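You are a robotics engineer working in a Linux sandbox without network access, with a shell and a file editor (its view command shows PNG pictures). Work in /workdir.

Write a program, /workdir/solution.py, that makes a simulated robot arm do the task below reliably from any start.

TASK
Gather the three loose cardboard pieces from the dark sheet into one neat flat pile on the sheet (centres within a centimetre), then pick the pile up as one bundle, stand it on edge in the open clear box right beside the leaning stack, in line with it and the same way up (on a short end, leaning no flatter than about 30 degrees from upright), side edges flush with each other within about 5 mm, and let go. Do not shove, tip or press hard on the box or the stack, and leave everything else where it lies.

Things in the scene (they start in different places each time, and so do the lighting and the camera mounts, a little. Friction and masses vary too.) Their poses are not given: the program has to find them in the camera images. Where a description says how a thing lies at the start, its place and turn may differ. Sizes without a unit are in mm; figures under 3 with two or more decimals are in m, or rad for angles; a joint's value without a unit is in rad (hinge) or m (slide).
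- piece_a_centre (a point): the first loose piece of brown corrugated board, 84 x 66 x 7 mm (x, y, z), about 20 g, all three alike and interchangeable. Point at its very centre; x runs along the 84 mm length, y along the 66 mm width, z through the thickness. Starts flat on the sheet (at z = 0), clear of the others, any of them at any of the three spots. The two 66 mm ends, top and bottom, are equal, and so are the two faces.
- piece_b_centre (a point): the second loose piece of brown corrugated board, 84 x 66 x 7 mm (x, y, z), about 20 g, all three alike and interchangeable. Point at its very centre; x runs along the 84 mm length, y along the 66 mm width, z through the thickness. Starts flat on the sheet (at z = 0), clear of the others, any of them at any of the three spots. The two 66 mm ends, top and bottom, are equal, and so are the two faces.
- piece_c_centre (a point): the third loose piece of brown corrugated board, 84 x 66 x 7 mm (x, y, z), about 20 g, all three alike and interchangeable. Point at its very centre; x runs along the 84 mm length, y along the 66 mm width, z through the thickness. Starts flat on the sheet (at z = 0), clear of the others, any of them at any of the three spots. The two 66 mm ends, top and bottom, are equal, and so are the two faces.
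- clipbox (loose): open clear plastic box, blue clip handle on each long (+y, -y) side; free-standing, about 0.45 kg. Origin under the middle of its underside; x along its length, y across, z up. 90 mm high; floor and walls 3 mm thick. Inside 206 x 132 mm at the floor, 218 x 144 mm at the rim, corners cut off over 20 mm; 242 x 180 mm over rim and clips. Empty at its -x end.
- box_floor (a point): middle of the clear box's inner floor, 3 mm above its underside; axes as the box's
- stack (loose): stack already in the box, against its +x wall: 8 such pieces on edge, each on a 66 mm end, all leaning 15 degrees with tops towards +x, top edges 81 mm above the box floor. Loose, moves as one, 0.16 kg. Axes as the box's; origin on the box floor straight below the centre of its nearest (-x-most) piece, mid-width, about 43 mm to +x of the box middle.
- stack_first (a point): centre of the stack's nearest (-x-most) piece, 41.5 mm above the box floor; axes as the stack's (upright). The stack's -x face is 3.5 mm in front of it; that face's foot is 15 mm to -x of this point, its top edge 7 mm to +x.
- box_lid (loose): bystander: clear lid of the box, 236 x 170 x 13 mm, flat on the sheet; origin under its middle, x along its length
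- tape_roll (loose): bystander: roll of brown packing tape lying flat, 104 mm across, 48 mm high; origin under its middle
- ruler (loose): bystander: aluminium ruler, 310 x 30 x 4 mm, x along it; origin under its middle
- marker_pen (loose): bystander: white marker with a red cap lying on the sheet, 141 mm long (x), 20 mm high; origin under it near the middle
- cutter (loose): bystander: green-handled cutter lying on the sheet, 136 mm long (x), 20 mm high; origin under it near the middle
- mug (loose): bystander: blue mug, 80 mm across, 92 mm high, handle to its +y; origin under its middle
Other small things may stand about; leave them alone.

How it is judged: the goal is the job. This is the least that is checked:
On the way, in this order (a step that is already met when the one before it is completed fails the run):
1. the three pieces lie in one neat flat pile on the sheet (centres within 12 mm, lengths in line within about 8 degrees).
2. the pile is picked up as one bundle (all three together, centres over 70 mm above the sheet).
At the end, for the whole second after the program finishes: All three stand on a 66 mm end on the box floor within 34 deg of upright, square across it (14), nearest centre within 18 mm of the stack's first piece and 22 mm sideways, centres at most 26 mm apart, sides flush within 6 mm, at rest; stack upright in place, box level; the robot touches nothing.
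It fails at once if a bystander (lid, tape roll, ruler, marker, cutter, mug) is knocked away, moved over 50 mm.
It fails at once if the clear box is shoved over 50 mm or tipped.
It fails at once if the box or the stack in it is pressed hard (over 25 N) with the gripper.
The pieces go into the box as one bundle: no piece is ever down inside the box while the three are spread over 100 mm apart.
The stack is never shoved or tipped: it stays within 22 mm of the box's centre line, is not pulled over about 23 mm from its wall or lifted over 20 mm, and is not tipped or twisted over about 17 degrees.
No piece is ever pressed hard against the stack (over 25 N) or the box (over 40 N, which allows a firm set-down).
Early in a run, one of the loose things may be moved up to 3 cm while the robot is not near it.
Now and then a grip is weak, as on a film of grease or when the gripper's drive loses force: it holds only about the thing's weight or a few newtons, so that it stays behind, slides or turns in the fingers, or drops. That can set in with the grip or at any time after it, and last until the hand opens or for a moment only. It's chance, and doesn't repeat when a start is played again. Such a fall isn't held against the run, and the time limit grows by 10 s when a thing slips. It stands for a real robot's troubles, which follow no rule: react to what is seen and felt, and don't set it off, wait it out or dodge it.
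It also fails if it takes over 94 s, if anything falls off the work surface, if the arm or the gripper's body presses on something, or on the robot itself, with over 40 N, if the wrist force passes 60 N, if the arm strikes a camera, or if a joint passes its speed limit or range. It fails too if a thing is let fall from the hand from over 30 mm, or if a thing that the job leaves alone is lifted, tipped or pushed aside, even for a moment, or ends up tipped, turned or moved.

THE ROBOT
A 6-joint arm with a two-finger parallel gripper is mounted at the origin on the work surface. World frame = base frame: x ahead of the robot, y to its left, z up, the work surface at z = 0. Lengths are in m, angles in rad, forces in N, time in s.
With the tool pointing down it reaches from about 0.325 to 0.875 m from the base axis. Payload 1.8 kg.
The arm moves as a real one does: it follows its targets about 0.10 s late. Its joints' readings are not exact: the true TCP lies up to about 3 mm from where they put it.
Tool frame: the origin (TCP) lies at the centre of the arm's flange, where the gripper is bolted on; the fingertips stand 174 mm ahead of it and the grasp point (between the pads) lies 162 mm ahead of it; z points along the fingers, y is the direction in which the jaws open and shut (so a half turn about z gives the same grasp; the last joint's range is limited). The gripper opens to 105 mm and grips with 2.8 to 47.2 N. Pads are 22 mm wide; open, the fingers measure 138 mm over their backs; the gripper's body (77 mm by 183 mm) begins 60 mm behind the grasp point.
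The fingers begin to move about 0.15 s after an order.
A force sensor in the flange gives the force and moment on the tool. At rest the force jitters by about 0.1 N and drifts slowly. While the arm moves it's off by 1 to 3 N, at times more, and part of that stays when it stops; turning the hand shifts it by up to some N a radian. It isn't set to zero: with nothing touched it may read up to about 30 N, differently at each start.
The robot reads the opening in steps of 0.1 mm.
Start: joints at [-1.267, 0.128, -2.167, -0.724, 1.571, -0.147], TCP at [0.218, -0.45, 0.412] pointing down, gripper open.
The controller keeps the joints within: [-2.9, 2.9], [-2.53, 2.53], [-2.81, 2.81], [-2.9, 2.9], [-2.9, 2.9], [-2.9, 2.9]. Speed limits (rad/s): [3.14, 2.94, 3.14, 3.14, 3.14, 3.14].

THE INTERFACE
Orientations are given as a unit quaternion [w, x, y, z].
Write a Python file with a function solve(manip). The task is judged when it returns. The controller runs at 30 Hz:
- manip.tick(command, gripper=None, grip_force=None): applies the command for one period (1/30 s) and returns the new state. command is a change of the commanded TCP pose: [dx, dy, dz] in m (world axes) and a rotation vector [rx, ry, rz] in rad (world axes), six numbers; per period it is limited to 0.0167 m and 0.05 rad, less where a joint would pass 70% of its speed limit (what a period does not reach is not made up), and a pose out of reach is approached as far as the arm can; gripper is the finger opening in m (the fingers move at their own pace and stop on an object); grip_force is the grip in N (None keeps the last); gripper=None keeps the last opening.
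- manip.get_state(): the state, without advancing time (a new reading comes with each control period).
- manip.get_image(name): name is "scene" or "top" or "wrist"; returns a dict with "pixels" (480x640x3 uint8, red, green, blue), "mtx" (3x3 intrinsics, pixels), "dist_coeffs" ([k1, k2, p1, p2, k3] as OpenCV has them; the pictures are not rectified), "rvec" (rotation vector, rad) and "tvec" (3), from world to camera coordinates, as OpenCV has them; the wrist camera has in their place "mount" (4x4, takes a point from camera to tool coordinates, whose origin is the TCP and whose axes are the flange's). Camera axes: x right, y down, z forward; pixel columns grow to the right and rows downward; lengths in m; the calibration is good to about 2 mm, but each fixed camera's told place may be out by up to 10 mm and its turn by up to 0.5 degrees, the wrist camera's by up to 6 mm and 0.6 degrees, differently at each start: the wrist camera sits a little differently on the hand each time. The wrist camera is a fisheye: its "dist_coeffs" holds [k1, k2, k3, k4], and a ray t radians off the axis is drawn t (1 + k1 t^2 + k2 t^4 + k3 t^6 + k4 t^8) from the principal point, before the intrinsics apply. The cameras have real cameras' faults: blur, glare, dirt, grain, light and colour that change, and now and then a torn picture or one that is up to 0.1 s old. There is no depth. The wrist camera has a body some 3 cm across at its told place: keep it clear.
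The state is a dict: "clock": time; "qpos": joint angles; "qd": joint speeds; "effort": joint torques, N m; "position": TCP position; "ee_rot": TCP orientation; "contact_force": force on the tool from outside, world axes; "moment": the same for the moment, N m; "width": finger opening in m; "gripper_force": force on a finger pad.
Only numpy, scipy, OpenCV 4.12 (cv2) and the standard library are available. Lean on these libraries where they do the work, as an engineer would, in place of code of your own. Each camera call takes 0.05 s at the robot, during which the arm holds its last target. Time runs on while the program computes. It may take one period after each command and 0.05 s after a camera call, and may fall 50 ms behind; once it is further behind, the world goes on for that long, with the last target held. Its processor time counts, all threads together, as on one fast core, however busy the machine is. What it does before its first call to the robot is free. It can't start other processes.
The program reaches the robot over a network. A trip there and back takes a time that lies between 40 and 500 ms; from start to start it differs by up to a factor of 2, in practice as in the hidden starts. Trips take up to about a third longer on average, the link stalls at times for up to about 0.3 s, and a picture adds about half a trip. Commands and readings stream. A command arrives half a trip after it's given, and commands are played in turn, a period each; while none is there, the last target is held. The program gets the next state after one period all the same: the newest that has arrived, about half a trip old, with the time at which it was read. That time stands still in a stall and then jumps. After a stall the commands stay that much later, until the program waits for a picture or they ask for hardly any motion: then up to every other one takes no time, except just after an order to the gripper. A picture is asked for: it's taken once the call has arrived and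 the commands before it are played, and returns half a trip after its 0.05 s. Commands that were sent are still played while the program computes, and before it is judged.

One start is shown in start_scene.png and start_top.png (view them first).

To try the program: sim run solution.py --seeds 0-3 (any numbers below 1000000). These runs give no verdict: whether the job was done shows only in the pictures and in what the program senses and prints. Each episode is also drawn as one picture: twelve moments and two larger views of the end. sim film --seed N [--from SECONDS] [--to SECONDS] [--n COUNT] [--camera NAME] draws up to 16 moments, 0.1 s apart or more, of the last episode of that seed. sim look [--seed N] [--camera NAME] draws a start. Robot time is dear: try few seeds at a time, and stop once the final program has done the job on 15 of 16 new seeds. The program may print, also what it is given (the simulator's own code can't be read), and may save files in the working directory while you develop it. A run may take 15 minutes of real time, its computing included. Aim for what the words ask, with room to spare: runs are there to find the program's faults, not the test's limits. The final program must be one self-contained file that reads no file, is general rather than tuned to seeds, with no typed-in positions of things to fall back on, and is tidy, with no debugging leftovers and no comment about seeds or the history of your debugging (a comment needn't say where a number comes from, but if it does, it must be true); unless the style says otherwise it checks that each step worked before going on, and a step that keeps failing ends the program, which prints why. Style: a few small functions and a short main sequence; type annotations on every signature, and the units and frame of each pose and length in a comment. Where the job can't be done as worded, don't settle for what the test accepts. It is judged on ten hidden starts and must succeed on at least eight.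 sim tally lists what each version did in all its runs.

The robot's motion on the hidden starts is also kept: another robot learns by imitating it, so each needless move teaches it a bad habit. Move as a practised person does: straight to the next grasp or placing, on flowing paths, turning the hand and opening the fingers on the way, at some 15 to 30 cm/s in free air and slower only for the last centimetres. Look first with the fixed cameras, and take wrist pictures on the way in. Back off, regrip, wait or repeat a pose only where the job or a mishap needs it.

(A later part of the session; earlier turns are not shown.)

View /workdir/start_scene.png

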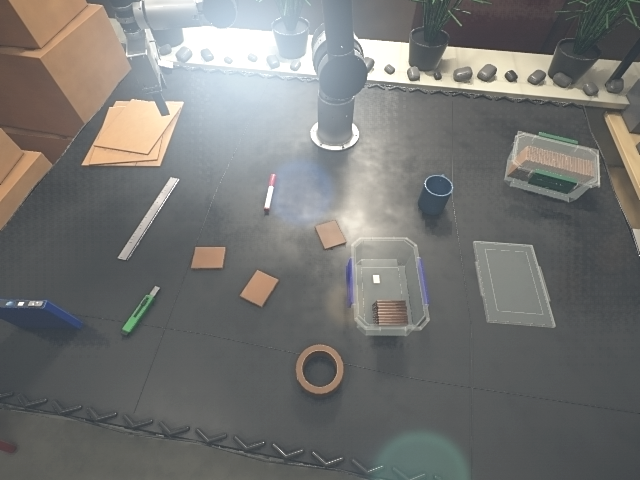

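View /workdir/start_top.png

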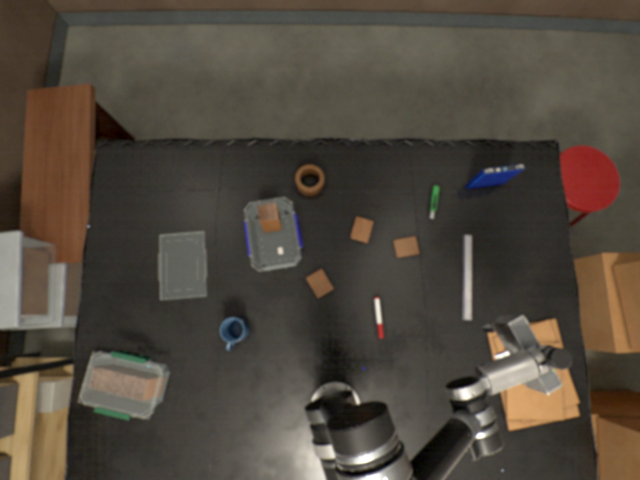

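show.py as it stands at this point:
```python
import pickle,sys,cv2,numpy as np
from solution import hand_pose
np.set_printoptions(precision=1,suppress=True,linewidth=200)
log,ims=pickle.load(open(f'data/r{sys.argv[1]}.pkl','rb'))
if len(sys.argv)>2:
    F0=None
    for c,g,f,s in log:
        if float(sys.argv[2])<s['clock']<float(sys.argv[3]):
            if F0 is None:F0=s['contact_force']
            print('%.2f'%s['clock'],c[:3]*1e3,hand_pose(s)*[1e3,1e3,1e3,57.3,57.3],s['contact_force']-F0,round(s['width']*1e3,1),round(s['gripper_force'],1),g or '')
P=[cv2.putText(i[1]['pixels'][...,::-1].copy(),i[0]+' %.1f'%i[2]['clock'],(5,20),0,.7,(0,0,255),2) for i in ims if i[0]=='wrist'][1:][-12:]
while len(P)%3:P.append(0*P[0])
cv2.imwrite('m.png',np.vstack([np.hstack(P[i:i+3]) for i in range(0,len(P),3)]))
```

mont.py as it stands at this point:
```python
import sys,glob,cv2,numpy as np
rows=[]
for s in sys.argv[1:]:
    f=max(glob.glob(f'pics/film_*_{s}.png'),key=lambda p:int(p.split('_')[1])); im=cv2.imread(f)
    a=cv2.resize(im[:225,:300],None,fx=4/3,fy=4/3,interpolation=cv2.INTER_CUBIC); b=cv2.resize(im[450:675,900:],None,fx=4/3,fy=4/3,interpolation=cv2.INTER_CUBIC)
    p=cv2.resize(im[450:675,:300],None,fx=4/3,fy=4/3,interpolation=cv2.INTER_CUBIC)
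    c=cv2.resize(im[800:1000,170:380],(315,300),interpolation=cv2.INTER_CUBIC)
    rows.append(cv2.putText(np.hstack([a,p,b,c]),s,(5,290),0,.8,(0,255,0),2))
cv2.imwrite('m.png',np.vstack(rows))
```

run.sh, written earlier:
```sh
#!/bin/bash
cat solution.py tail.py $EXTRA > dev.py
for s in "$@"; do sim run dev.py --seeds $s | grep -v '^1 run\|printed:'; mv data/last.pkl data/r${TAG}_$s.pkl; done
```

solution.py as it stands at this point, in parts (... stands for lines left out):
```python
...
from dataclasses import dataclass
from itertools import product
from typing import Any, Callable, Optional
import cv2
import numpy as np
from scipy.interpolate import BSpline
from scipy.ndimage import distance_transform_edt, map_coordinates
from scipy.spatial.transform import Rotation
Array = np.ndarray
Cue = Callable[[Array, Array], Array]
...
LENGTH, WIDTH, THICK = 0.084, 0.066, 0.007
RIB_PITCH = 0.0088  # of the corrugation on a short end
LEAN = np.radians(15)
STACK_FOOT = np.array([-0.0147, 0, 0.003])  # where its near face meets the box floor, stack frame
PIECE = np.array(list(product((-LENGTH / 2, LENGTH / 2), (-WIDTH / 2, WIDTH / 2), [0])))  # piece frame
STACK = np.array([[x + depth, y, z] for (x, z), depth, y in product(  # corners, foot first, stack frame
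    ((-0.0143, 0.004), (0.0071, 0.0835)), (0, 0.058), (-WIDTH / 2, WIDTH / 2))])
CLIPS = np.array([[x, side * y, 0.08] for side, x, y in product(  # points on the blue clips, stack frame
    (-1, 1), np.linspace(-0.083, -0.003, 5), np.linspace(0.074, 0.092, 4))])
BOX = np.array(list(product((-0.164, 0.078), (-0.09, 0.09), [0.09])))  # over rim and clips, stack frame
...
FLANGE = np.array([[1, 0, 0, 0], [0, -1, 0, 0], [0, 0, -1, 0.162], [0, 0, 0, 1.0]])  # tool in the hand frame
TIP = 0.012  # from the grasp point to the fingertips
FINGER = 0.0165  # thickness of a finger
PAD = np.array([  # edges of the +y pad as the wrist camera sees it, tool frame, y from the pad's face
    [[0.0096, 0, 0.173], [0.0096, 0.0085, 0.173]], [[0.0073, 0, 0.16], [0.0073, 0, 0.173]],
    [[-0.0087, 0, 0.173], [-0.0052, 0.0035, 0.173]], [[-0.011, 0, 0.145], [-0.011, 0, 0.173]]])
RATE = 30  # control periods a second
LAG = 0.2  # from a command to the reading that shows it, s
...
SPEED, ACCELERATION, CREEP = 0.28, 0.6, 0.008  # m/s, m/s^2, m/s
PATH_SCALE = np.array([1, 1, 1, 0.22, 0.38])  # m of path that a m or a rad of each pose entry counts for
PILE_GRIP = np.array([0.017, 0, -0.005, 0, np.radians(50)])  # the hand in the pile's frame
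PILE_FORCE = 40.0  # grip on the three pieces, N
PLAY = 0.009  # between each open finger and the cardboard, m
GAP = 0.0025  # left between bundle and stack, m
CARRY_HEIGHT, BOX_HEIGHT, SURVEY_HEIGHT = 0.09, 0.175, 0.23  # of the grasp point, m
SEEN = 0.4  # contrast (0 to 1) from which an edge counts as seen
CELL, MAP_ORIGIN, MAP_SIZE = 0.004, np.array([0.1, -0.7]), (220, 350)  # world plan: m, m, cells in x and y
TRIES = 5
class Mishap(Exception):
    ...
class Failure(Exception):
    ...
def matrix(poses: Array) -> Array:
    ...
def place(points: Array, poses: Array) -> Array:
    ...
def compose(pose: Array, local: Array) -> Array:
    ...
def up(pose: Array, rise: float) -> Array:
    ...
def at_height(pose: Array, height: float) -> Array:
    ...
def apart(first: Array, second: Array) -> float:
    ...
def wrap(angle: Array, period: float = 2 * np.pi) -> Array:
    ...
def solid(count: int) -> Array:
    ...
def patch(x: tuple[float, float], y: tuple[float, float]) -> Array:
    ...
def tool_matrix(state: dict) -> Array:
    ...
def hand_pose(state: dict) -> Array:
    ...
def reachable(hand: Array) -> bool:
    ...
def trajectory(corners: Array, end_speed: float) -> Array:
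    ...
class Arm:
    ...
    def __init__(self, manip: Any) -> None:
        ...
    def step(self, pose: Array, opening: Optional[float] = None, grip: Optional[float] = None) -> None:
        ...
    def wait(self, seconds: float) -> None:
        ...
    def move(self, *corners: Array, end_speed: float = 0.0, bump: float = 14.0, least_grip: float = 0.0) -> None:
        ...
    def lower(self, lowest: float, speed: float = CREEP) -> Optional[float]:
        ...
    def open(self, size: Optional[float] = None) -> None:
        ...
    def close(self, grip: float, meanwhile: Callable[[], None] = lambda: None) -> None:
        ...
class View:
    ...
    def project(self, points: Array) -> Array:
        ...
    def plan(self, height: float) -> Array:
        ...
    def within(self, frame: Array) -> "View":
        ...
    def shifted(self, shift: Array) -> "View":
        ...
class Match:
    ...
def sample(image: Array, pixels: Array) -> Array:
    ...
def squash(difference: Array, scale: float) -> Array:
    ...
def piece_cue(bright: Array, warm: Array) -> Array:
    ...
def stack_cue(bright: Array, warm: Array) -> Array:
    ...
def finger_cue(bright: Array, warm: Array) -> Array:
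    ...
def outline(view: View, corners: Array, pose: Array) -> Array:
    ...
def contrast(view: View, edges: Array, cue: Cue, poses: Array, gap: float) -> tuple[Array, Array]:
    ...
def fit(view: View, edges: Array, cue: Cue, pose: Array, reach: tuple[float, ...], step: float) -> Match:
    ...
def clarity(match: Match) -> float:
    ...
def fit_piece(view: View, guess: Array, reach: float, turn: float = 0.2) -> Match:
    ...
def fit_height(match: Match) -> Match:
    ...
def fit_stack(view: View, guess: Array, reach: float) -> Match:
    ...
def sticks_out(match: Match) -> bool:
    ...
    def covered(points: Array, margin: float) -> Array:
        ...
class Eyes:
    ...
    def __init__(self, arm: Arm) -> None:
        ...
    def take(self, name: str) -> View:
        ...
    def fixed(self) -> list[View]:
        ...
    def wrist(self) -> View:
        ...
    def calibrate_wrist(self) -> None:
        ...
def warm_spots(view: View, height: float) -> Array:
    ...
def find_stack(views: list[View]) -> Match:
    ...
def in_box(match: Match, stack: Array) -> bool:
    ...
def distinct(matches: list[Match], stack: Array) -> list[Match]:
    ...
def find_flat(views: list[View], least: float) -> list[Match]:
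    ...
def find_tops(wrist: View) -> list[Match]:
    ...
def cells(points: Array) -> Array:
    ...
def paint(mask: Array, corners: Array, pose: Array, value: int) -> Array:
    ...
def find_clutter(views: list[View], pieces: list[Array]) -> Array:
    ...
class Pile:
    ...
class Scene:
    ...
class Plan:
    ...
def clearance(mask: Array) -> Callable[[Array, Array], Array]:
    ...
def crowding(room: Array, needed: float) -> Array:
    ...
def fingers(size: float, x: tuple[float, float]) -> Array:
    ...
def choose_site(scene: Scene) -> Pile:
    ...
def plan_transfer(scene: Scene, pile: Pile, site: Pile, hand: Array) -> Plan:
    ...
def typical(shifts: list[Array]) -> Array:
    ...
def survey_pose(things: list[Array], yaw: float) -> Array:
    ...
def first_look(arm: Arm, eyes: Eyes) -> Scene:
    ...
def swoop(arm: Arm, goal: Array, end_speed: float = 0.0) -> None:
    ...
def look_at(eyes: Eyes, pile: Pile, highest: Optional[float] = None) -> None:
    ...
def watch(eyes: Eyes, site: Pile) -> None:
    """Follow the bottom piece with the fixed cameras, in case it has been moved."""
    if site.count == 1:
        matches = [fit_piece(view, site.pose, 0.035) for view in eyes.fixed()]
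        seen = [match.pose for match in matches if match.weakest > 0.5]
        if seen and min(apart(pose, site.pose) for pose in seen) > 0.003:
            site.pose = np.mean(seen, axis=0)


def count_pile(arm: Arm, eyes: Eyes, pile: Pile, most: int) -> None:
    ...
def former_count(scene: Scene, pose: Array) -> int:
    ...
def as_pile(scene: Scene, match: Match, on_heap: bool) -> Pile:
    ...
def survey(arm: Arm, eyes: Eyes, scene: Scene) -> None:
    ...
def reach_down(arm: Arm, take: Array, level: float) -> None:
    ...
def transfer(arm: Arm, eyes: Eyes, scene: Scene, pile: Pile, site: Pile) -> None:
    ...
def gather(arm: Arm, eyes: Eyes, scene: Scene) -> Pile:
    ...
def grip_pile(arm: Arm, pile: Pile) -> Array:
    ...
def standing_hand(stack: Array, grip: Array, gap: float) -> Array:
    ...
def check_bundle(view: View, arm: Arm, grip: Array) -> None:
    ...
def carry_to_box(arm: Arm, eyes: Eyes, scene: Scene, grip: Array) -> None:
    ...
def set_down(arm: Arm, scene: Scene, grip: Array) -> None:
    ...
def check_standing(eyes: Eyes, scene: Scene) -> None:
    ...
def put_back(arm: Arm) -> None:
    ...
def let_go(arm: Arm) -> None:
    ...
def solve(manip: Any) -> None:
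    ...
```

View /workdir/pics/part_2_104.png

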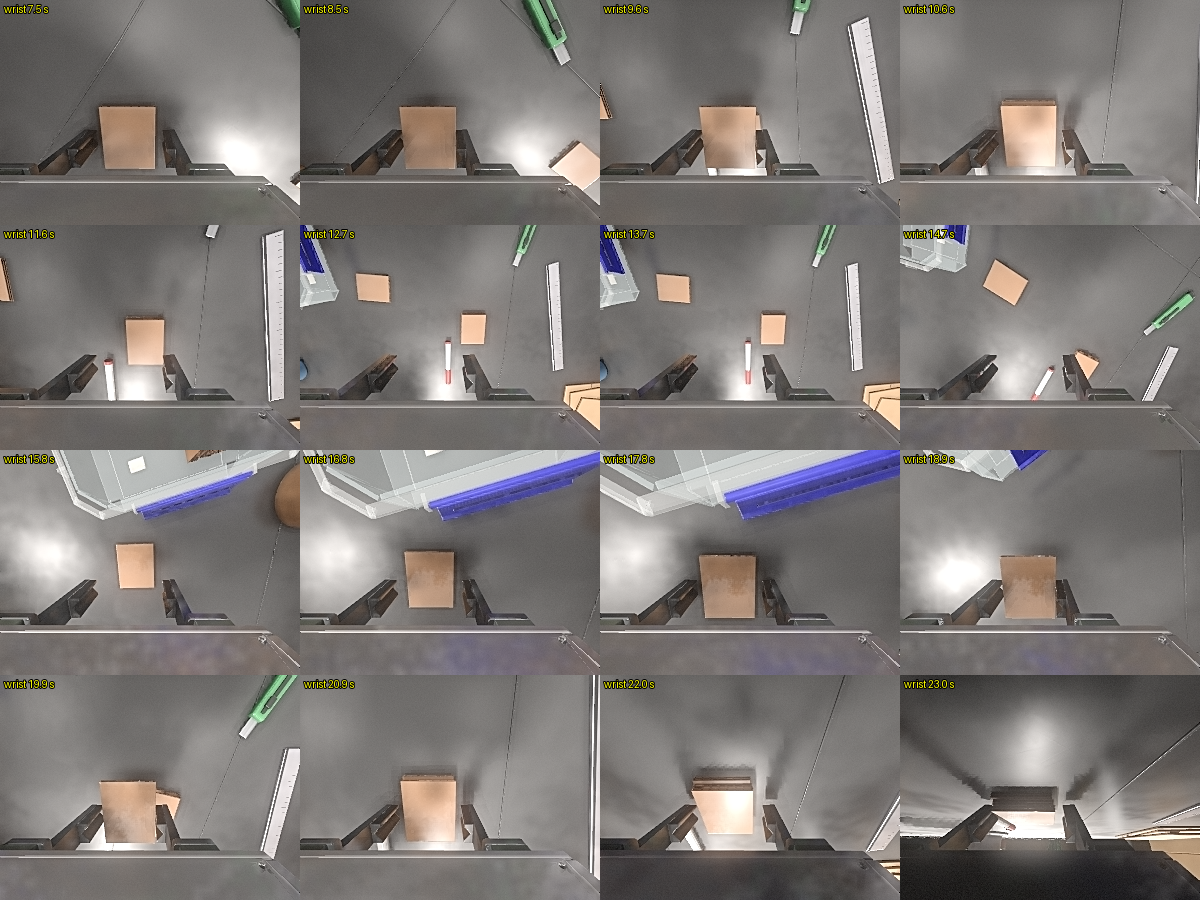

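```bash
cd /workdir && ./run.sh 104 | sed 's/np.float64//g;s/array//g'; cat t3.py
```

```text
seed 104: ran (32.65 s, 1.14 s of it while the program computed)
  peaks (forces smoothed over 0.04 s; joint_speed as a share of its limit): {'wrist_N': 8.69, 'joint_speed': 0.41}
    0.0-3.1 first_look (([-0.0021, -0.0014,  0.0094, -0.0039]), ([-0.0034, -0.0001,  0.    ]), ([0.6144, 0.2467, 0.2245]), [([ 0.4228, -0.2217,  0.0437]), ([ 0.6957, -0.0882, -0.9562]), ([0.5188, 0.0525, 1.5312])])
    3.1-3.1 choose_site (([ 0.4228, -0.2217,  0.0438]), 1)
    4.7-5.1 look_at [ 0.6881 -0.1069  0.007  -0.9469  0.    ]
    Try 1: a piece came to lie out of line.
    11.0-13.5 survey 
    13.5-13.5 choose_site (([ 0.4209, -0.2229,  0.0453]), 2)
    15.7-16.0 look_at [0.5175 0.0531 0.007  1.5297 0.    ]
    13.5-20.8 transfer (([ 0.4211, -0.2231,  0.021 ,  0.0453,  0.    ]), (0.0))
    20.8-20.8 choose_site (([ 0.4211, -0.2231,  0.0453]), 3)
    20.8-23.7 grip_pile ((0.016586388439441945), (0.01546354773787011))
    Done: the bundle stands against the stack.
seed 104 drawn, picture: /workdir/pics/film_59_104.png
from solution import *
import pickle,glob,time
from per import draw
np.set_printoptions(precision=2,suppress=True,linewidth=170)
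class Fake:
    def __init__(s,im,st): s.im,s.state=im,st; s.manip=s; s.sheet=0
    def get_image(s,n): return s.im
    def get_state(s): return s.state
    def wait(s,t): pass
def wview(rec,me,sheet=0):
    f=Fake(rec[1],rec[2]); f.sheet=sheet; e=Eyes(f); e.mount_error=me; v=e.wrist()
    v.px=cv2.remap(rec[1]['pixels'],*e.maps['wrist'],1); return v
def mount(ims):
    e=Eyes(Fake(ims[0][1],ims[0][2])); e.calibrate_wrist(); return e.mount_error
def fine(v,p): return fit(v,outline(v,PIECE,p),piece_cue,p,(.002,.002,.01,.03,.2),.001)
if __name__=='__main__':
  tiles=[]
  for t,inf in zip('a_1 b_4 c_12 d_2 e_3'.split(),sorted(glob.glob('data/info*'))):
    log,ims=pickle.load(open(f'data/r{t}.pkl','rb')); stack,piles,sh,me,sheet=pickle.load(open(inf,'rb'))
    v=wview(ims[-3],me,sheet); img=v.px[...,::-1].copy(); print(t)
    t0=time.process_time(); res=[]
    for spot in warm_spots(v,THICK)[:4]:
        for yaw in np.arange(4)*np.pi/4:
            m=fit_piece(v,np.r_[spot,.014,yaw,0],.04,.35)
            if m.score>.3: res.append(fine(v,m.pose))
    res.sort(key=lambda m:-m.weakest)
    for m in res[:6]: print('  ',m.pose*[1e3,1e3,1e3,57,57],round(m.score,2),round(m.weakest,2))
    print(time.process_time()-t0)
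    for m,c in zip(res[:3][::-1],((255,0,0),(0,0,255),(0,255,0))): draw(v,outline(v,PIECE,m.pose),m.pose,img,c)
    tiles.append(img[20:440,200:520])
  cv2.imwrite('m.png',np.hstack(tiles))
  for s in (0,1,2,4,5):
    log,ims=pickle.load(open(f'data/r_{s}.pkl','rb')); me=mount(ims); W=[i for i in ims if i[0]=='wrist']
    for rec in W[1:-3]:
        v=wview(rec,me,.0004); out=[]
        for spot in warm_spots(v,THICK)[:3]:
            m=fit_piece(v,np.r_[spot,.007,0,0],.02,1.5)
            if m.weakest>.35: out.append((fine(v,m.pose).pose*[1e3,1e3,1e3,57,57])[[2,4]])
        print(s,round(rec[2]['position'][2]-.162,2),*out)
```

```bash
cd /workdir && cat > t9.py <<'E'
from t3 import *
tiles=[]
for f in ['data/r_104.pkl']+sorted(glob.glob('data/r_?.pkl')+glob.glob('data/r_1?.pkl')):
    log,ims=pickle.load(open(f,'rb')); me=mount(ims)
    for r in ims[1:]:
        h=hand_pose(r[2])
        if r[0]=='wrist' and h[2]<.04 and abs(h[4])<.1 and r[2]['width']<.086:
            n=round((h[2]-.0145)/THICK)+1
            v=wview(r,me,.0003); aim=np.r_[h[:2],n*THICK,h[3],0]
            ms=[fit_piece(v,aim,.012),fit(v,outline(v,PIECE,aim),piece_cue,aim,(.001,.001,0,.02,0),.001)]
            loc=lambda m:np.r_[np.linalg.solve(matrix(aim),np.r_[m.pose[:3],1])[:2]*1e3,(m.pose[3]-aim[3])*57]
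            print(f,n,*[(loc(m),round(m.score,2),round(m.weakest,2)) for m in ms])
            if '104' in f:
                img=v.px[...,::-1].copy()
                for m,c in zip(ms,((0,0,255),(0,255,0))): draw(v,outline(v,PIECE,m.pose),m.pose,img,c)
                tiles.append(cv2.resize(img[200:460,230:490],None,fx=2.5,fy=2.5))
cv2.imwrite('m.png',np.hstack(tiles))
E
python t9.py | sed 's/array//g'
```

View /workdir/m.png

```text
data/r_104.pkl 2 (([-0.39, -0.23,  0.  ]), 0.58, 0.23) (([-0.39, -0.23,  0.  ]), 0.58, 0.23)
data/r_104.pkl 3 (([-0.62,  0.03, -0.18]), 0.52, 0.14) (([-0.62,  0.03, -0.18]), 0.52, 0.14)
data/r_0.pkl 2 (([-1.85,  0.59,  0.  ]), 0.44, 0.23) (([-1.85,  0.59,  0.  ]), 0.44, 0.23)
data/r_0.pkl 3 (([-0.5 , -0.4 , -0.18]), 0.43, 0.18) (([-0.5 , -0.4 , -0.18]), 0.43, 0.18)
data/r_1.pkl 2 (([-1.23,  0.43,  0.  ]), 0.66, 0.62) (([-1.23,  0.43,  0.  ]), 0.66, 0.62)
data/r_1.pkl 3 (([-2.12,  0.22,  0.  ]), 0.65, 0.58) (([-2.12,  0.22,  0.  ]), 0.65, 0.58)
data/r_11.pkl 2 (([ 0.09,  0.23, -0.36]), 0.68, 0.66) (([ 0.09,  0.23, -0.36]), 0.68, 0.66)
data/r_11.pkl 3 (([-0.88, -0.2 , -0.18]), 0.62, 0.42) (([-0.88, -0.2 , -0.18]), 0.62, 0.42)
data/r_12.pkl 2 (([-1.13, -0.07, -0.18]), 0.66, 0.6) (([-1.13, -0.07, -0.18]), 0.66, 0.6)
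data/r_12.pkl 3 (([-3.66, -0.58,  0.36]), 0.63, 0.53) (([-0.4 , -0.48,  0.36]), 0.45, 0.05)
data/r_13.pkl 2 (([1.83, 0.22, 0.89]), 0.34, 0.07) (([ 1.13,  0.5 , -0.36]), 0.36, 0.03)
data/r_13.pkl 2 (([-0.16, -0.07, -0.36]), 0.68, 0.61) (([-0.16, -0.07, -0.36]), 0.68, 0.61)
data/r_15.pkl 2 (([0.23, 0.16, 0.  ]), 0.64, 0.51) (([0.23, 0.16, 0.  ]), 0.64, 0.51)
data/r_15.pkl 3 (([ 0.83, -0.31,  0.  ]), 0.61, 0.44) (([ 0.83, -0.31,  0.  ]), 0.61, 0.44)
data/r_2.pkl 2 (([-4.67, -0.74, -0.36]), 0.66, 0.62) (([-2.65, -0.76, -0.36]), 0.49, -0.0)
data/r_2.pkl 3 (([-2.18, -0.59, -0.71]), 0.61, 0.52) (([-2.18, -0.59, -0.71]), 0.61, 0.52)
data/r_3.pkl 2 (([-0.38, -0.24,  0.  ]), 0.68, 0.6) (([-0.38, -0.24,  0.  ]), 0.68, 0.6)
data/r_3.pkl 3 (([ 0.37, -0.26,  0.18]), 0.65, 0.58) (([ 0.37, -0.26,  0.18]), 0.65, 0.58)
data/r_4.pkl 2 (([-2.47,  0.18,  0.18]), 0.67, 0.58) (([-2.47,  0.18,  0.18]), 0.67, 0.58)
data/r_4.pkl 3 (([-0.03, -0.17,  0.36]), 0.64, 0.55) (([-0.03, -0.17,  0.36]), 0.64, 0.55)
data/r_5.pkl 2 (([-1.02, -0.47, -0.18]), 0.63, 0.4) (([-1.02, -0.47, -0.18]), 0.63, 0.4)
data/r_5.pkl 3 (([-0.99,  0.53, -0.36]), 0.6, 0.38) (([-0.99,  0.53, -0.36]), 0.6, 0.38)
data/r_7.pkl 2 (([ 0.4 , -0.  ,  0.53]), 0.65, 0.63) (([ 0.4 , -0.  ,  0.53]), 0.65, 0.63)
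data/r_7.pkl 3 (([ 0.08, -0.24,  0.36]), 0.63, 0.6) (([ 0.08, -0.24,  0.36]), 0.63, 0.6)
data/r_8.pkl 1 (([-1.69, -0.15, -0.18]), 0.67, 0.59) (([-1.69, -0.15, -0.18]), 0.67, 0.59)
data/r_8.pkl 2 (([-0.46, -0.19, -0.18]), 0.7, 0.66) (([-0.46, -0.19, -0.18]), 0.7, 0.66)
data/r_9.pkl 2 (([-0.65, -0.16,  0.  ]), 0.62, 0.51) (([-0.65, -0.16,  0.  ]), 0.62, 0.51)
data/r_9.pkl 3 (([-2.11, -0.27,  0.  ]), 0.59, 0.43) (([-2.11, -0.27,  0.  ]), 0.59, 0.43)
```

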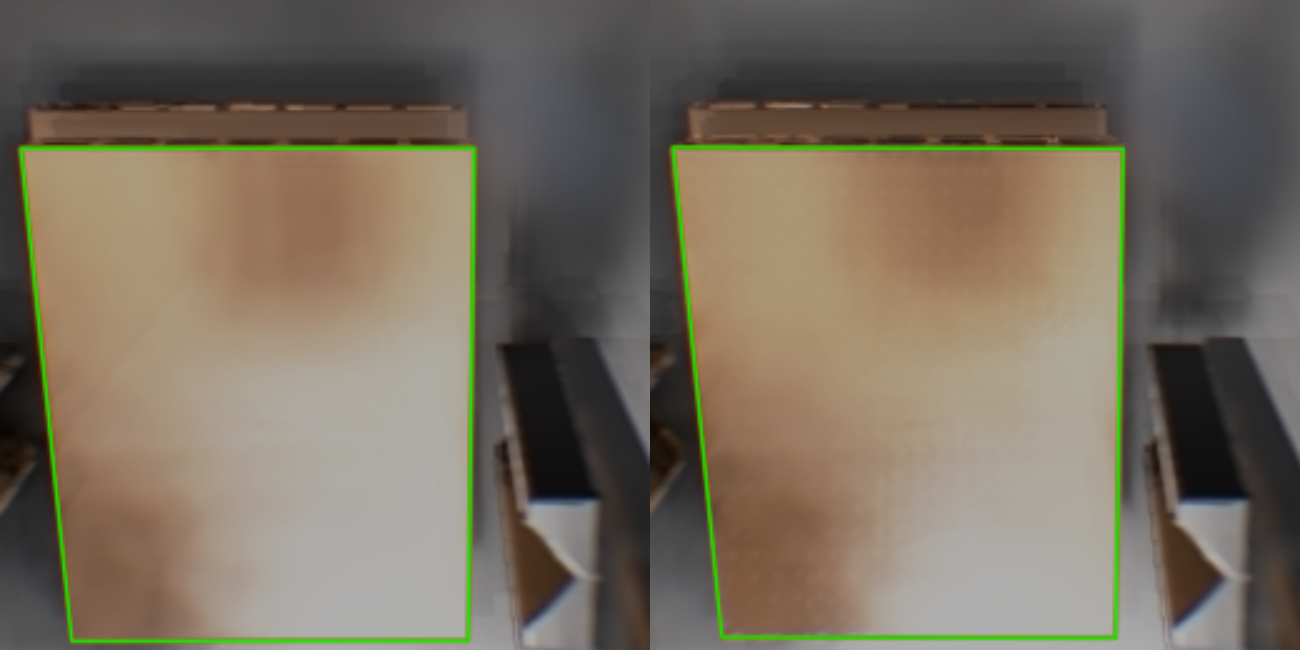

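```bash
cd /workdir && cat > t10.py <<'E'
from t3 import *
log,ims=pickle.load(open('data/r_104.pkl','rb')); me=mount(ims)
np.set_printoptions(precision=4)
sh=dict(scene=np.array([-.0021,-.0014]),top=np.array([.0094,-.0039]))
g=np.array([.4228,-.2217,.007,.0437,0]); tiles=[]
for r in ims[1:9]:
    h=hand_pose(r[2])
    if r[0]=='wrist': v=wview(r,me)
    else:
        e=Eyes(Fake(r[1],r[2])); v=e.take(r[0]).shifted(sh[r[0]]); v.px=cv2.remap(r[1]['pixels'],*e.maps[r[0]],1)
    m=fit_piece(v,g,.035); print(r[0],round(r[2]['clock'],1),h,m.pose,round(m.score,2),round(m.weakest,2))
    c=v.project(g[:3]); sz=160 if r[0]=='wrist' else 53
    img=v.px[...,::-1].copy()
    t=cv2.resize(cv2.getRectSubPix(img,(sz,sz),tuple(map(float,c))),(320,320),interpolation=cv2.INTER_CUBIC)
    for p in v.project(place(PIECE,m.pose)): cv2.circle(t,tuple(((p-c)*320/sz+160).astype(int)),2,(0,255,0),-1)
    tiles.append(t)
cv2.imwrite('m.png',np.vstack([np.hstack(tiles[:4]),np.hstack(tiles[4:])]))
E
python t10.py; python show.py _104 9.3 10.8 | head -60; python t10.py >/dev/null
```

View /workdir/m.png

```text
scene 0.2 [ 0.2177 -0.4495  0.2496 -1.12    0.0021] [ 0.4238 -0.2217  0.007   0.0437  0.    ] 0.78 0.76
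top 0.4 [ 0.2177 -0.4495  0.2496 -1.12    0.0021] [ 0.4248 -0.2207  0.007   0.0687  0.    ] 0.77 0.76
wrist 3.1 [ 0.5122 -0.0691  0.2318 -0.4477 -0.0045] [ 0.4228 -0.2217  0.007   0.0437  0.    ] 0.67 0.56
wrist 5.1 [ 0.6957 -0.0887  0.0896 -0.9564 -0.001 ] [ 0.4173 -0.193   0.007   0.2406  0.    ] 0.18 0.1
scene 7.7 [ 0.6885 -0.1075  0.012  -0.946  -0.0029] [ 0.4228 -0.2237  0.007   0.0187  0.    ] 0.67 0.47
top 7.8 [ 0.6885 -0.1074  0.012  -0.9461 -0.0029] [ 0.4198 -0.2207  0.007   0.1437  0.    ] 0.68 0.53
wrist 10.6 [ 0.4203 -0.2212  0.0221  0.0435 -0.0029] [ 0.4182 -0.2185  0.007   0.0437  0.    ] 0.37 0.01
wrist 12.6 [ 0.4167 -0.1323  0.2288  0.0418  0.0011] [ 0.4195 -0.2242  0.007   0.0437  0.    ] 0.54 0.45
9.33 [-6.8 -2.9 -1.3] [ 519.8 -180.3   91.4  -18.1   -0.1] [0. 0. 0.] 65.7 25.0 
9.37 [-6.7 -2.9 -1.6] [ 513.  -183.3   90.7  -16.7   -0.1] [-1.6  0.1 -0.7] 65.7 25.0 
9.40 [-6.7 -2.8 -1.9] [ 506.2 -186.2   89.9  -15.3   -0.1] [-1.  -0.6 -0.4] 65.7 25.0 
9.43 [-6.6 -2.8 -2.2] [ 499.5 -189.1   89.   -13.8   -0.1] [-1.2  0.1 -0.3] 65.7 25.0 
9.47 [-6.6 -2.8 -2.6] [ 492.8 -192.1   87.8  -12.4   -0.2] [-1.  -0.6 -0.9] 65.7 25.0 
9.50 [-6.5 -2.7 -3. ] [ 486.1 -195.    86.5  -11.    -0.2] [-0.5  0.1 -1. ] 65.7 25.0 
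9.53 [-6.  -2.6 -3.4] [ 479.5 -197.9   85.2   -9.5   -0.2] [-0.9 -0.5 -0.9] 65.7 25.0 
9.57 [-5.4 -2.3 -3.7] [ 473.3 -200.9   84.4   -8.1   -0.4] [-1.  -0.6 -1.6] 65.7 25.0 
9.60 [-4.7 -2.  -3.9] [ 467.3 -204.2   83.6   -6.8   -0.5] [-1.6 -0.6 -0.4] 65.7 25.0 
9.63 [-4.1 -1.7 -4.1] [ 461.5 -207.3   82.2   -5.4   -0.7] [-1.3 -1.4 -0.2] 65.7 25.0 
9.67 [-3.5 -1.5 -4.2] [ 455.8 -210.3   80.1   -4.2   -0.8] [-0.3 -0.4 -0.7] 65.7 25.0 
9.70 [-2.9 -1.2 -4.4] [ 450.3 -212.9   77.1   -3.    -0.8] [-1.4 -1.1 -0.1] 65.7 25.0 
9.73 [-2.3 -1.  -4.5] [ 445.3 -215.3   73.5   -2.    -0.8] [-1.3 -1.1  0.1] 65.7 25.0 
9.77 [-1.7 -0.7 -4.2] [ 440.7 -217.3   69.4   -1.1   -0.8] [-2.  -0.5  0.1] 65.7 25.0 
9.80 [-1.2 -0.5 -3.8] [ 436.7 -219.    64.9   -0.3   -0.7] [-1.8 -0.2  0.1] 65.7 25.0 
9.83 [-0.8 -0.3 -3.3] [ 433.3 -220.4   60.3    0.3   -0.7] [-1.6 -0.8 -0.3] 65.7 25.0 
9.87 [-0.5 -0.2 -2.8] [ 430.5 -221.5   55.5    0.9   -0.6] [-1.3 -1.5 -1. ] 65.7 25.0 
9.90 [-0.3 -0.1 -2.3] [ 428.1 -222.3   50.7    1.3   -0.6] [-1.5 -1.3 -0.8] 65.7 25.0 
9.93 [-0.2 -0.1 -1.9] [ 426.2 -222.8   46.1    1.6   -0.5] [-1.9 -1.2 -0.8] 65.7 25.0 
9.97 [-0.1 -0.  -1.6] [ 424.8 -223.1   41.8    1.9   -0.4] [-2.5 -0.7 -0.9] 65.7 25.0 
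10.00 [-0.1 -0.  -1.3] [ 423.7 -223.2   38.     2.    -0.3] [-2.1 -1.2 -0.9] 65.7 25.0 
10.03 [-0.  -0.  -1.1] [ 423.  -223.3   34.9    2.2   -0.3] [-2.6 -0.8 -1.6] 65.7 25.0 
10.07 [-0.  -0.  -0.9] [ 422.6 -223.2   32.4    2.3   -0.3] [-1.9 -1.  -0.6] 65.7 25.0 
10.10 [-0.  -0.  -0.8] [ 422.4 -223.    30.3    2.3   -0.3] [-1.8 -1.2 -0.5] 65.7 25.0 
10.13 [0. 0. 0.] [ 422.1 -222.8   28.5    2.4   -0.3] [-1.7 -0.8 -0.4] 65.7 25.0 
10.17 [0. 0. 0.] [ 421.9 -222.6   27.     2.4   -0.3] [-1.5 -0.2 -0.7] 65.7 25.0 
10.20 [0. 0. 0.] [ 421.7 -222.4   25.6    2.5   -0.3] [-1.4 -0.4 -1.1] 65.7 25.0 
10.23 [0. 0. 0.] [ 421.4 -222.2   24.5    2.5   -0.3] [-1.3 -0.5 -0.8] 65.7 25.0 
10.27 [0. 0. 0.] [ 421.2 -222.    23.6    2.5   -0.2] [-0.9 -0.5 -0.5] 65.7 25.0 
10.30 [0. 0. 0.] [ 421.1 -221.9   23.1    2.5   -0.2] [-1.5 -0.7 -0.8] 65.7 25.0 0.084
10.33 [0. 0. 0.] [ 421.1 -221.9   22.9    2.5   -0.2] [-1.7 -0.5 -0.5] 65.7 25.0 
10.37 [0. 0. 0.] [ 421.1 -221.9   22.9    2.5   -0.2] [-1.4 -0.8 -0.6] 65.7 25.0 
10.40 [0. 0. 0.] [ 421.2 -222.    23.     2.5   -0.3] [-0.9 -0.6 -0.4] 65.7 25.0 
10.43 [0. 0. 0.] [ 421.3 -222.    23.     2.5   -0.3] [-1.3 -1.  -0.4] 65.7 25.0 
10.47 [0. 0. 0.] [ 421.2 -221.9   23.     2.5   -0.3] [-1.4 -0.6 -0.5] 65.7 25.0 
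10.50 [0. 0. 0.] [ 420.9 -221.7   22.8    2.5   -0.2] [-1.4 -0.7  0.1] 67.0 0.0 
10.68 [0. 0. 0.] [ 420.2 -221.2   21.9    2.5   -0.2] [-1.3 -0.5 -0.5] 83.2 0.0 0.084
10.71 [0. 0. 0.] [ 420.2 -221.1   21.8    2.5   -0.1] [-1.1 -0.5  0. ] 83.6 0.0 
10.74 [0. 0. 0.] [ 420.1 -221.1   21.7    2.5   -0.1] [-1.2 -0.7 -0.6] 83.8 0.0 
10.78 [0. 0. 0.] [ 420.1 -221.1   21.6    2.5   -0.1] [-1.4 -0.7 -0.4] 83.9 0.0
```

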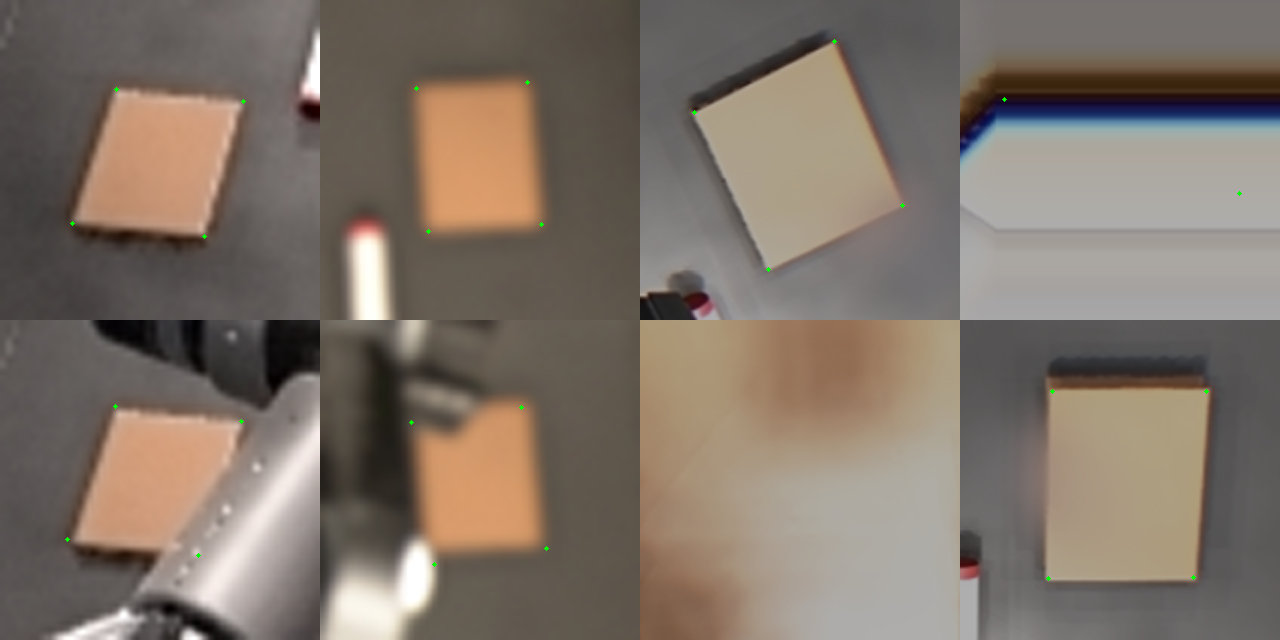

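```bash
cd /workdir && python - <<'E'
s=open('solution.py').read()
a='''        if seen and min(apart(pose, site.pose) for pose in seen) > 0.003:
            site.pose = np.mean(seen, axis=0)
'''
b='''        if seen and min(apart(match.pose, site.pose) for match in matches) > 0.004:
            site.pose = np.r_[np.mean(seen, axis=0)[:2], site.pose[2:]]
'''
assert a in s
s=s.replace(a,b).replace("in case it has been moved.\"\"\"","in case it has been shifted; the arm may hide part of it.\"\"\"")
open('solution.py','w').write(s)
E
awk 'length>120' solution.py
cat > t11.py <<'E'
import numpy as np,pickle,glob
exec(open('solution.py').read())
np.set_printoptions(precision=1,suppress=True,linewidth=170)
class M:
    def __init__(s,ims): s.ims=ims; s.i=0; s.st=ims[0][2]
    def get_state(s): return s.st
    def tick(s,*a): return s.st
    def get_image(s,n):
        while s.ims[s.i][0]!=n: s.i+=1
        _,im,s.st=s.ims[s.i]; s.i+=1; return im
for f in sorted(glob.glob('data/r*_*.pkl')):
    log,ims=pickle.load(open(f,'rb'))
    try:
        m=M(ims); arm=Arm(m); arm.move=lambda *a,**k:None; eyes=Eyes(arm); scene=first_look(arm,eyes)
        while not(ims[m.i][0]=='scene' and hand_pose(ims[m.i][2])[2]<.03): m.i+=1
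    except Exception as e: continue
    h=hand_pose(ims[m.i][2]); V=eyes.fixed()
    for p in scene.piles:
        if apart(p.pose,h)<.05: continue
        ms=[fit_piece(v,p.pose,.035) for v in V]
        d=[apart(x.pose,p.pose) for x in ms]
        if max(d)>.003: print(f[5:-4],*[f'{(x.pose-p.pose)[[0,1,3]]*[1e3,1e3,57]} s{x.score:.2f} w{x.weakest:.2f}' for x in ms],'UPDATE' if min(d)>.004 and max(x.weakest for x in ms)>.5 else '')
E
python t11.py
```

```text
r_0 [11. 14.  0.] s0.79 w0.76 [10.  13.  -1.4] s0.75 w0.72 UPDATE
r_104 [ 0.  -2.  -1.4] s0.67 w0.47 [-3.   1.   5.7] s0.68 w0.53 
r_11 [0.  1.  1.4] s0.78 w0.74 [42.  2. 20.] s0.04 w0.00 
r_11 [-1.  -2.   1.4] s0.79 w0.76 [-32.   16.    5.7] s0.00 w0.00 
r_13 [-1. -1.  0.] s0.72 w0.64 [0.  3.  4.3] s0.39 w0.15 
r_13 [20.  42.  14.2] s0.11 w0.03 [-25.  -26.  -17.1] s0.22 w0.09 
r_3 [-19.    0.    1.4] s0.81 w0.76 [-21.  -11.   -1.4] s0.65 w0.50 UPDATE
r_3 [ 0. -1.  0.] s0.79 w0.76 [-21.   -1.   -4.3] s0.57 w0.40 
r_4 [-9. 16.  0.] s0.82 w0.81 [-8. 17.  0.] s0.79 w0.78 UPDATE
r_4 [0. 0. 0.] s0.79 w0.78 [-3.   0.  -1.4] s0.78 w0.78 
r_5 [-6.   1.  -2.9] s0.62 w0.29 [-2.   4.  -4.3] s0.51 w-0.00 
r_7 [23.  8.  0.] s0.75 w0.71 [22.  8.  0.] s0.80 w0.79 UPDATE
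r_8 [ 0.  -1.   1.4] s0.58 w0.27 [-2.   7.  -7.1] s0.61 w0.46 
r_8 [-25.  39. -10.] s0.26 w0.06 [-37.   40.   -7.1] s0.17 w-0.00 
r_9 [-4.  -3.   1.4] s0.82 w0.80 [-1.  0.  0.] s0.53 w0.51 
rb_4 [-12.   -1.  -11.4] s0.47 w0.20 [ 2.  -4.   2.9] s0.62 w0.21 
rb_4 [-9. 16.  0.] s0.82 w0.80 [-12.   12.   -5.7] s0.64 w0.51 UPDATE
rc_12 [ 2. -1.  0.] s0.64 w0.45 [ 3.  -6.   1.4] s0.67 w0.41 
rc_12 [ 1.  -1.   1.4] s0.81 w0.80 [6.  0.  4.3] s0.60 w0.32 
rd_2 [ 18. -33. -20.] s0.37 w0.12 [ 3. -8. 10.] s0.62 w0.47 
rd_2 [ 0.  -2.   1.4] s0.79 w0.77 [ 33.  -22.  -18.5] s0.48 w0.01 
re_9 [-4.  -3.   1.4] s0.82 w0.80 [-1.  0.  0.] s0.52 w0.49 
rm_7 [23.  8.  0.] s0.75 w0.71 [22.  8.  0.] s0.80 w0.79 UPDATE
rs_10 [-14.   9.   0.] s0.76 w0.70 [-13.   11.    2.9] s0.71 w0.54 UPDATE
rw_6 [-18.   -8.    1.4] s0.78 w0.72 [-18.  -8.   0.] s0.78 w0.78 UPDATE
rx_14 [-16.   4.   0.] s0.80 w0.79 [-15.    3.    5.7] s0.36 w-0.01 UPDATE
rx_14 [-42.   36.   -7.1] s0.43 w0.34 [ 3.  -4.   1.4] s0.58 w0.27
```

```bash
cd /workdir && python - <<'E'
s=open('solution.py').read()
a='''        seen = [match.pose for match in matches if match.weakest > 0.5]
        if seen and min(apart(match.pose, site.pose) for match in matches) > 0.004:
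            site.pose = np.r_[np.mean(seen, axis=0)[:2], site.pose[2:]]
'''
b='''        best = max(matches, key=clarity)
        if best.weakest > 0.5 and min(apart(match.pose, site.pose) for match in matches) > 0.004:
            site.pose = np.r_[best.pose[:2], site.pose[2:]]
'''
assert a in s
open('solution.py','w').write(s.replace(a,b))
E
sim run solution.py --seeds 110-115 | grep -v 'drawn\|printed:' && python mont.py 110 111 112 113 114 115
```

View /workdir/m.png

```text
seed 110: ran (27.09 s, 0.29 s of it while the program computed)
  peaks (forces smoothed over 0.04 s; joint_speed as a share of its limit): {'wrist_N': 15.32, 'joint_speed': 0.5}
    Done: the bundle stands against the stack.
seed 111: ran (29.87 s, 0.3 s of it while the program computed)
  peaks (forces smoothed over 0.04 s; joint_speed as a share of its limit): {'wrist_N': 14.91, 'joint_speed': 0.41}
    Done: the bundle stands against the stack.
seed 112: ran (29.66 s, 0.3 s of it while the program computed)
  peaks (forces smoothed over 0.04 s; joint_speed as a share of its limit): {'wrist_N': 11.94, 'joint_speed': 0.31}
    Done: the bundle stands against the stack.
seed 113: ran (13.1 s, 0.28 s of it while the program computed)
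  peaks (forces smoothed over 0.04 s; joint_speed as a share of its limit): {'wrist_N': 7.78, 'joint_speed': 0.32}
    Stopped: a piece lies where the fingers cannot get at it.
seed 114: ran (29.76 s, 0.28 s of it while the program computed)
  peaks (forces smoothed over 0.04 s; joint_speed as a share of its limit): {'wrist_N': 11.81, 'joint_speed': 0.41}
    Done: the bundle stands against the stack.
seed 115: ran (13.64 s, 0.29 s of it while the program computed)
  peaks (forces smoothed over 0.04 s; joint_speed as a share of its limit): {'wrist_N': 10.8, 'joint_speed': 0.24}
    Stopped: a piece lies where the fingers cannot get at it.
6 run
```

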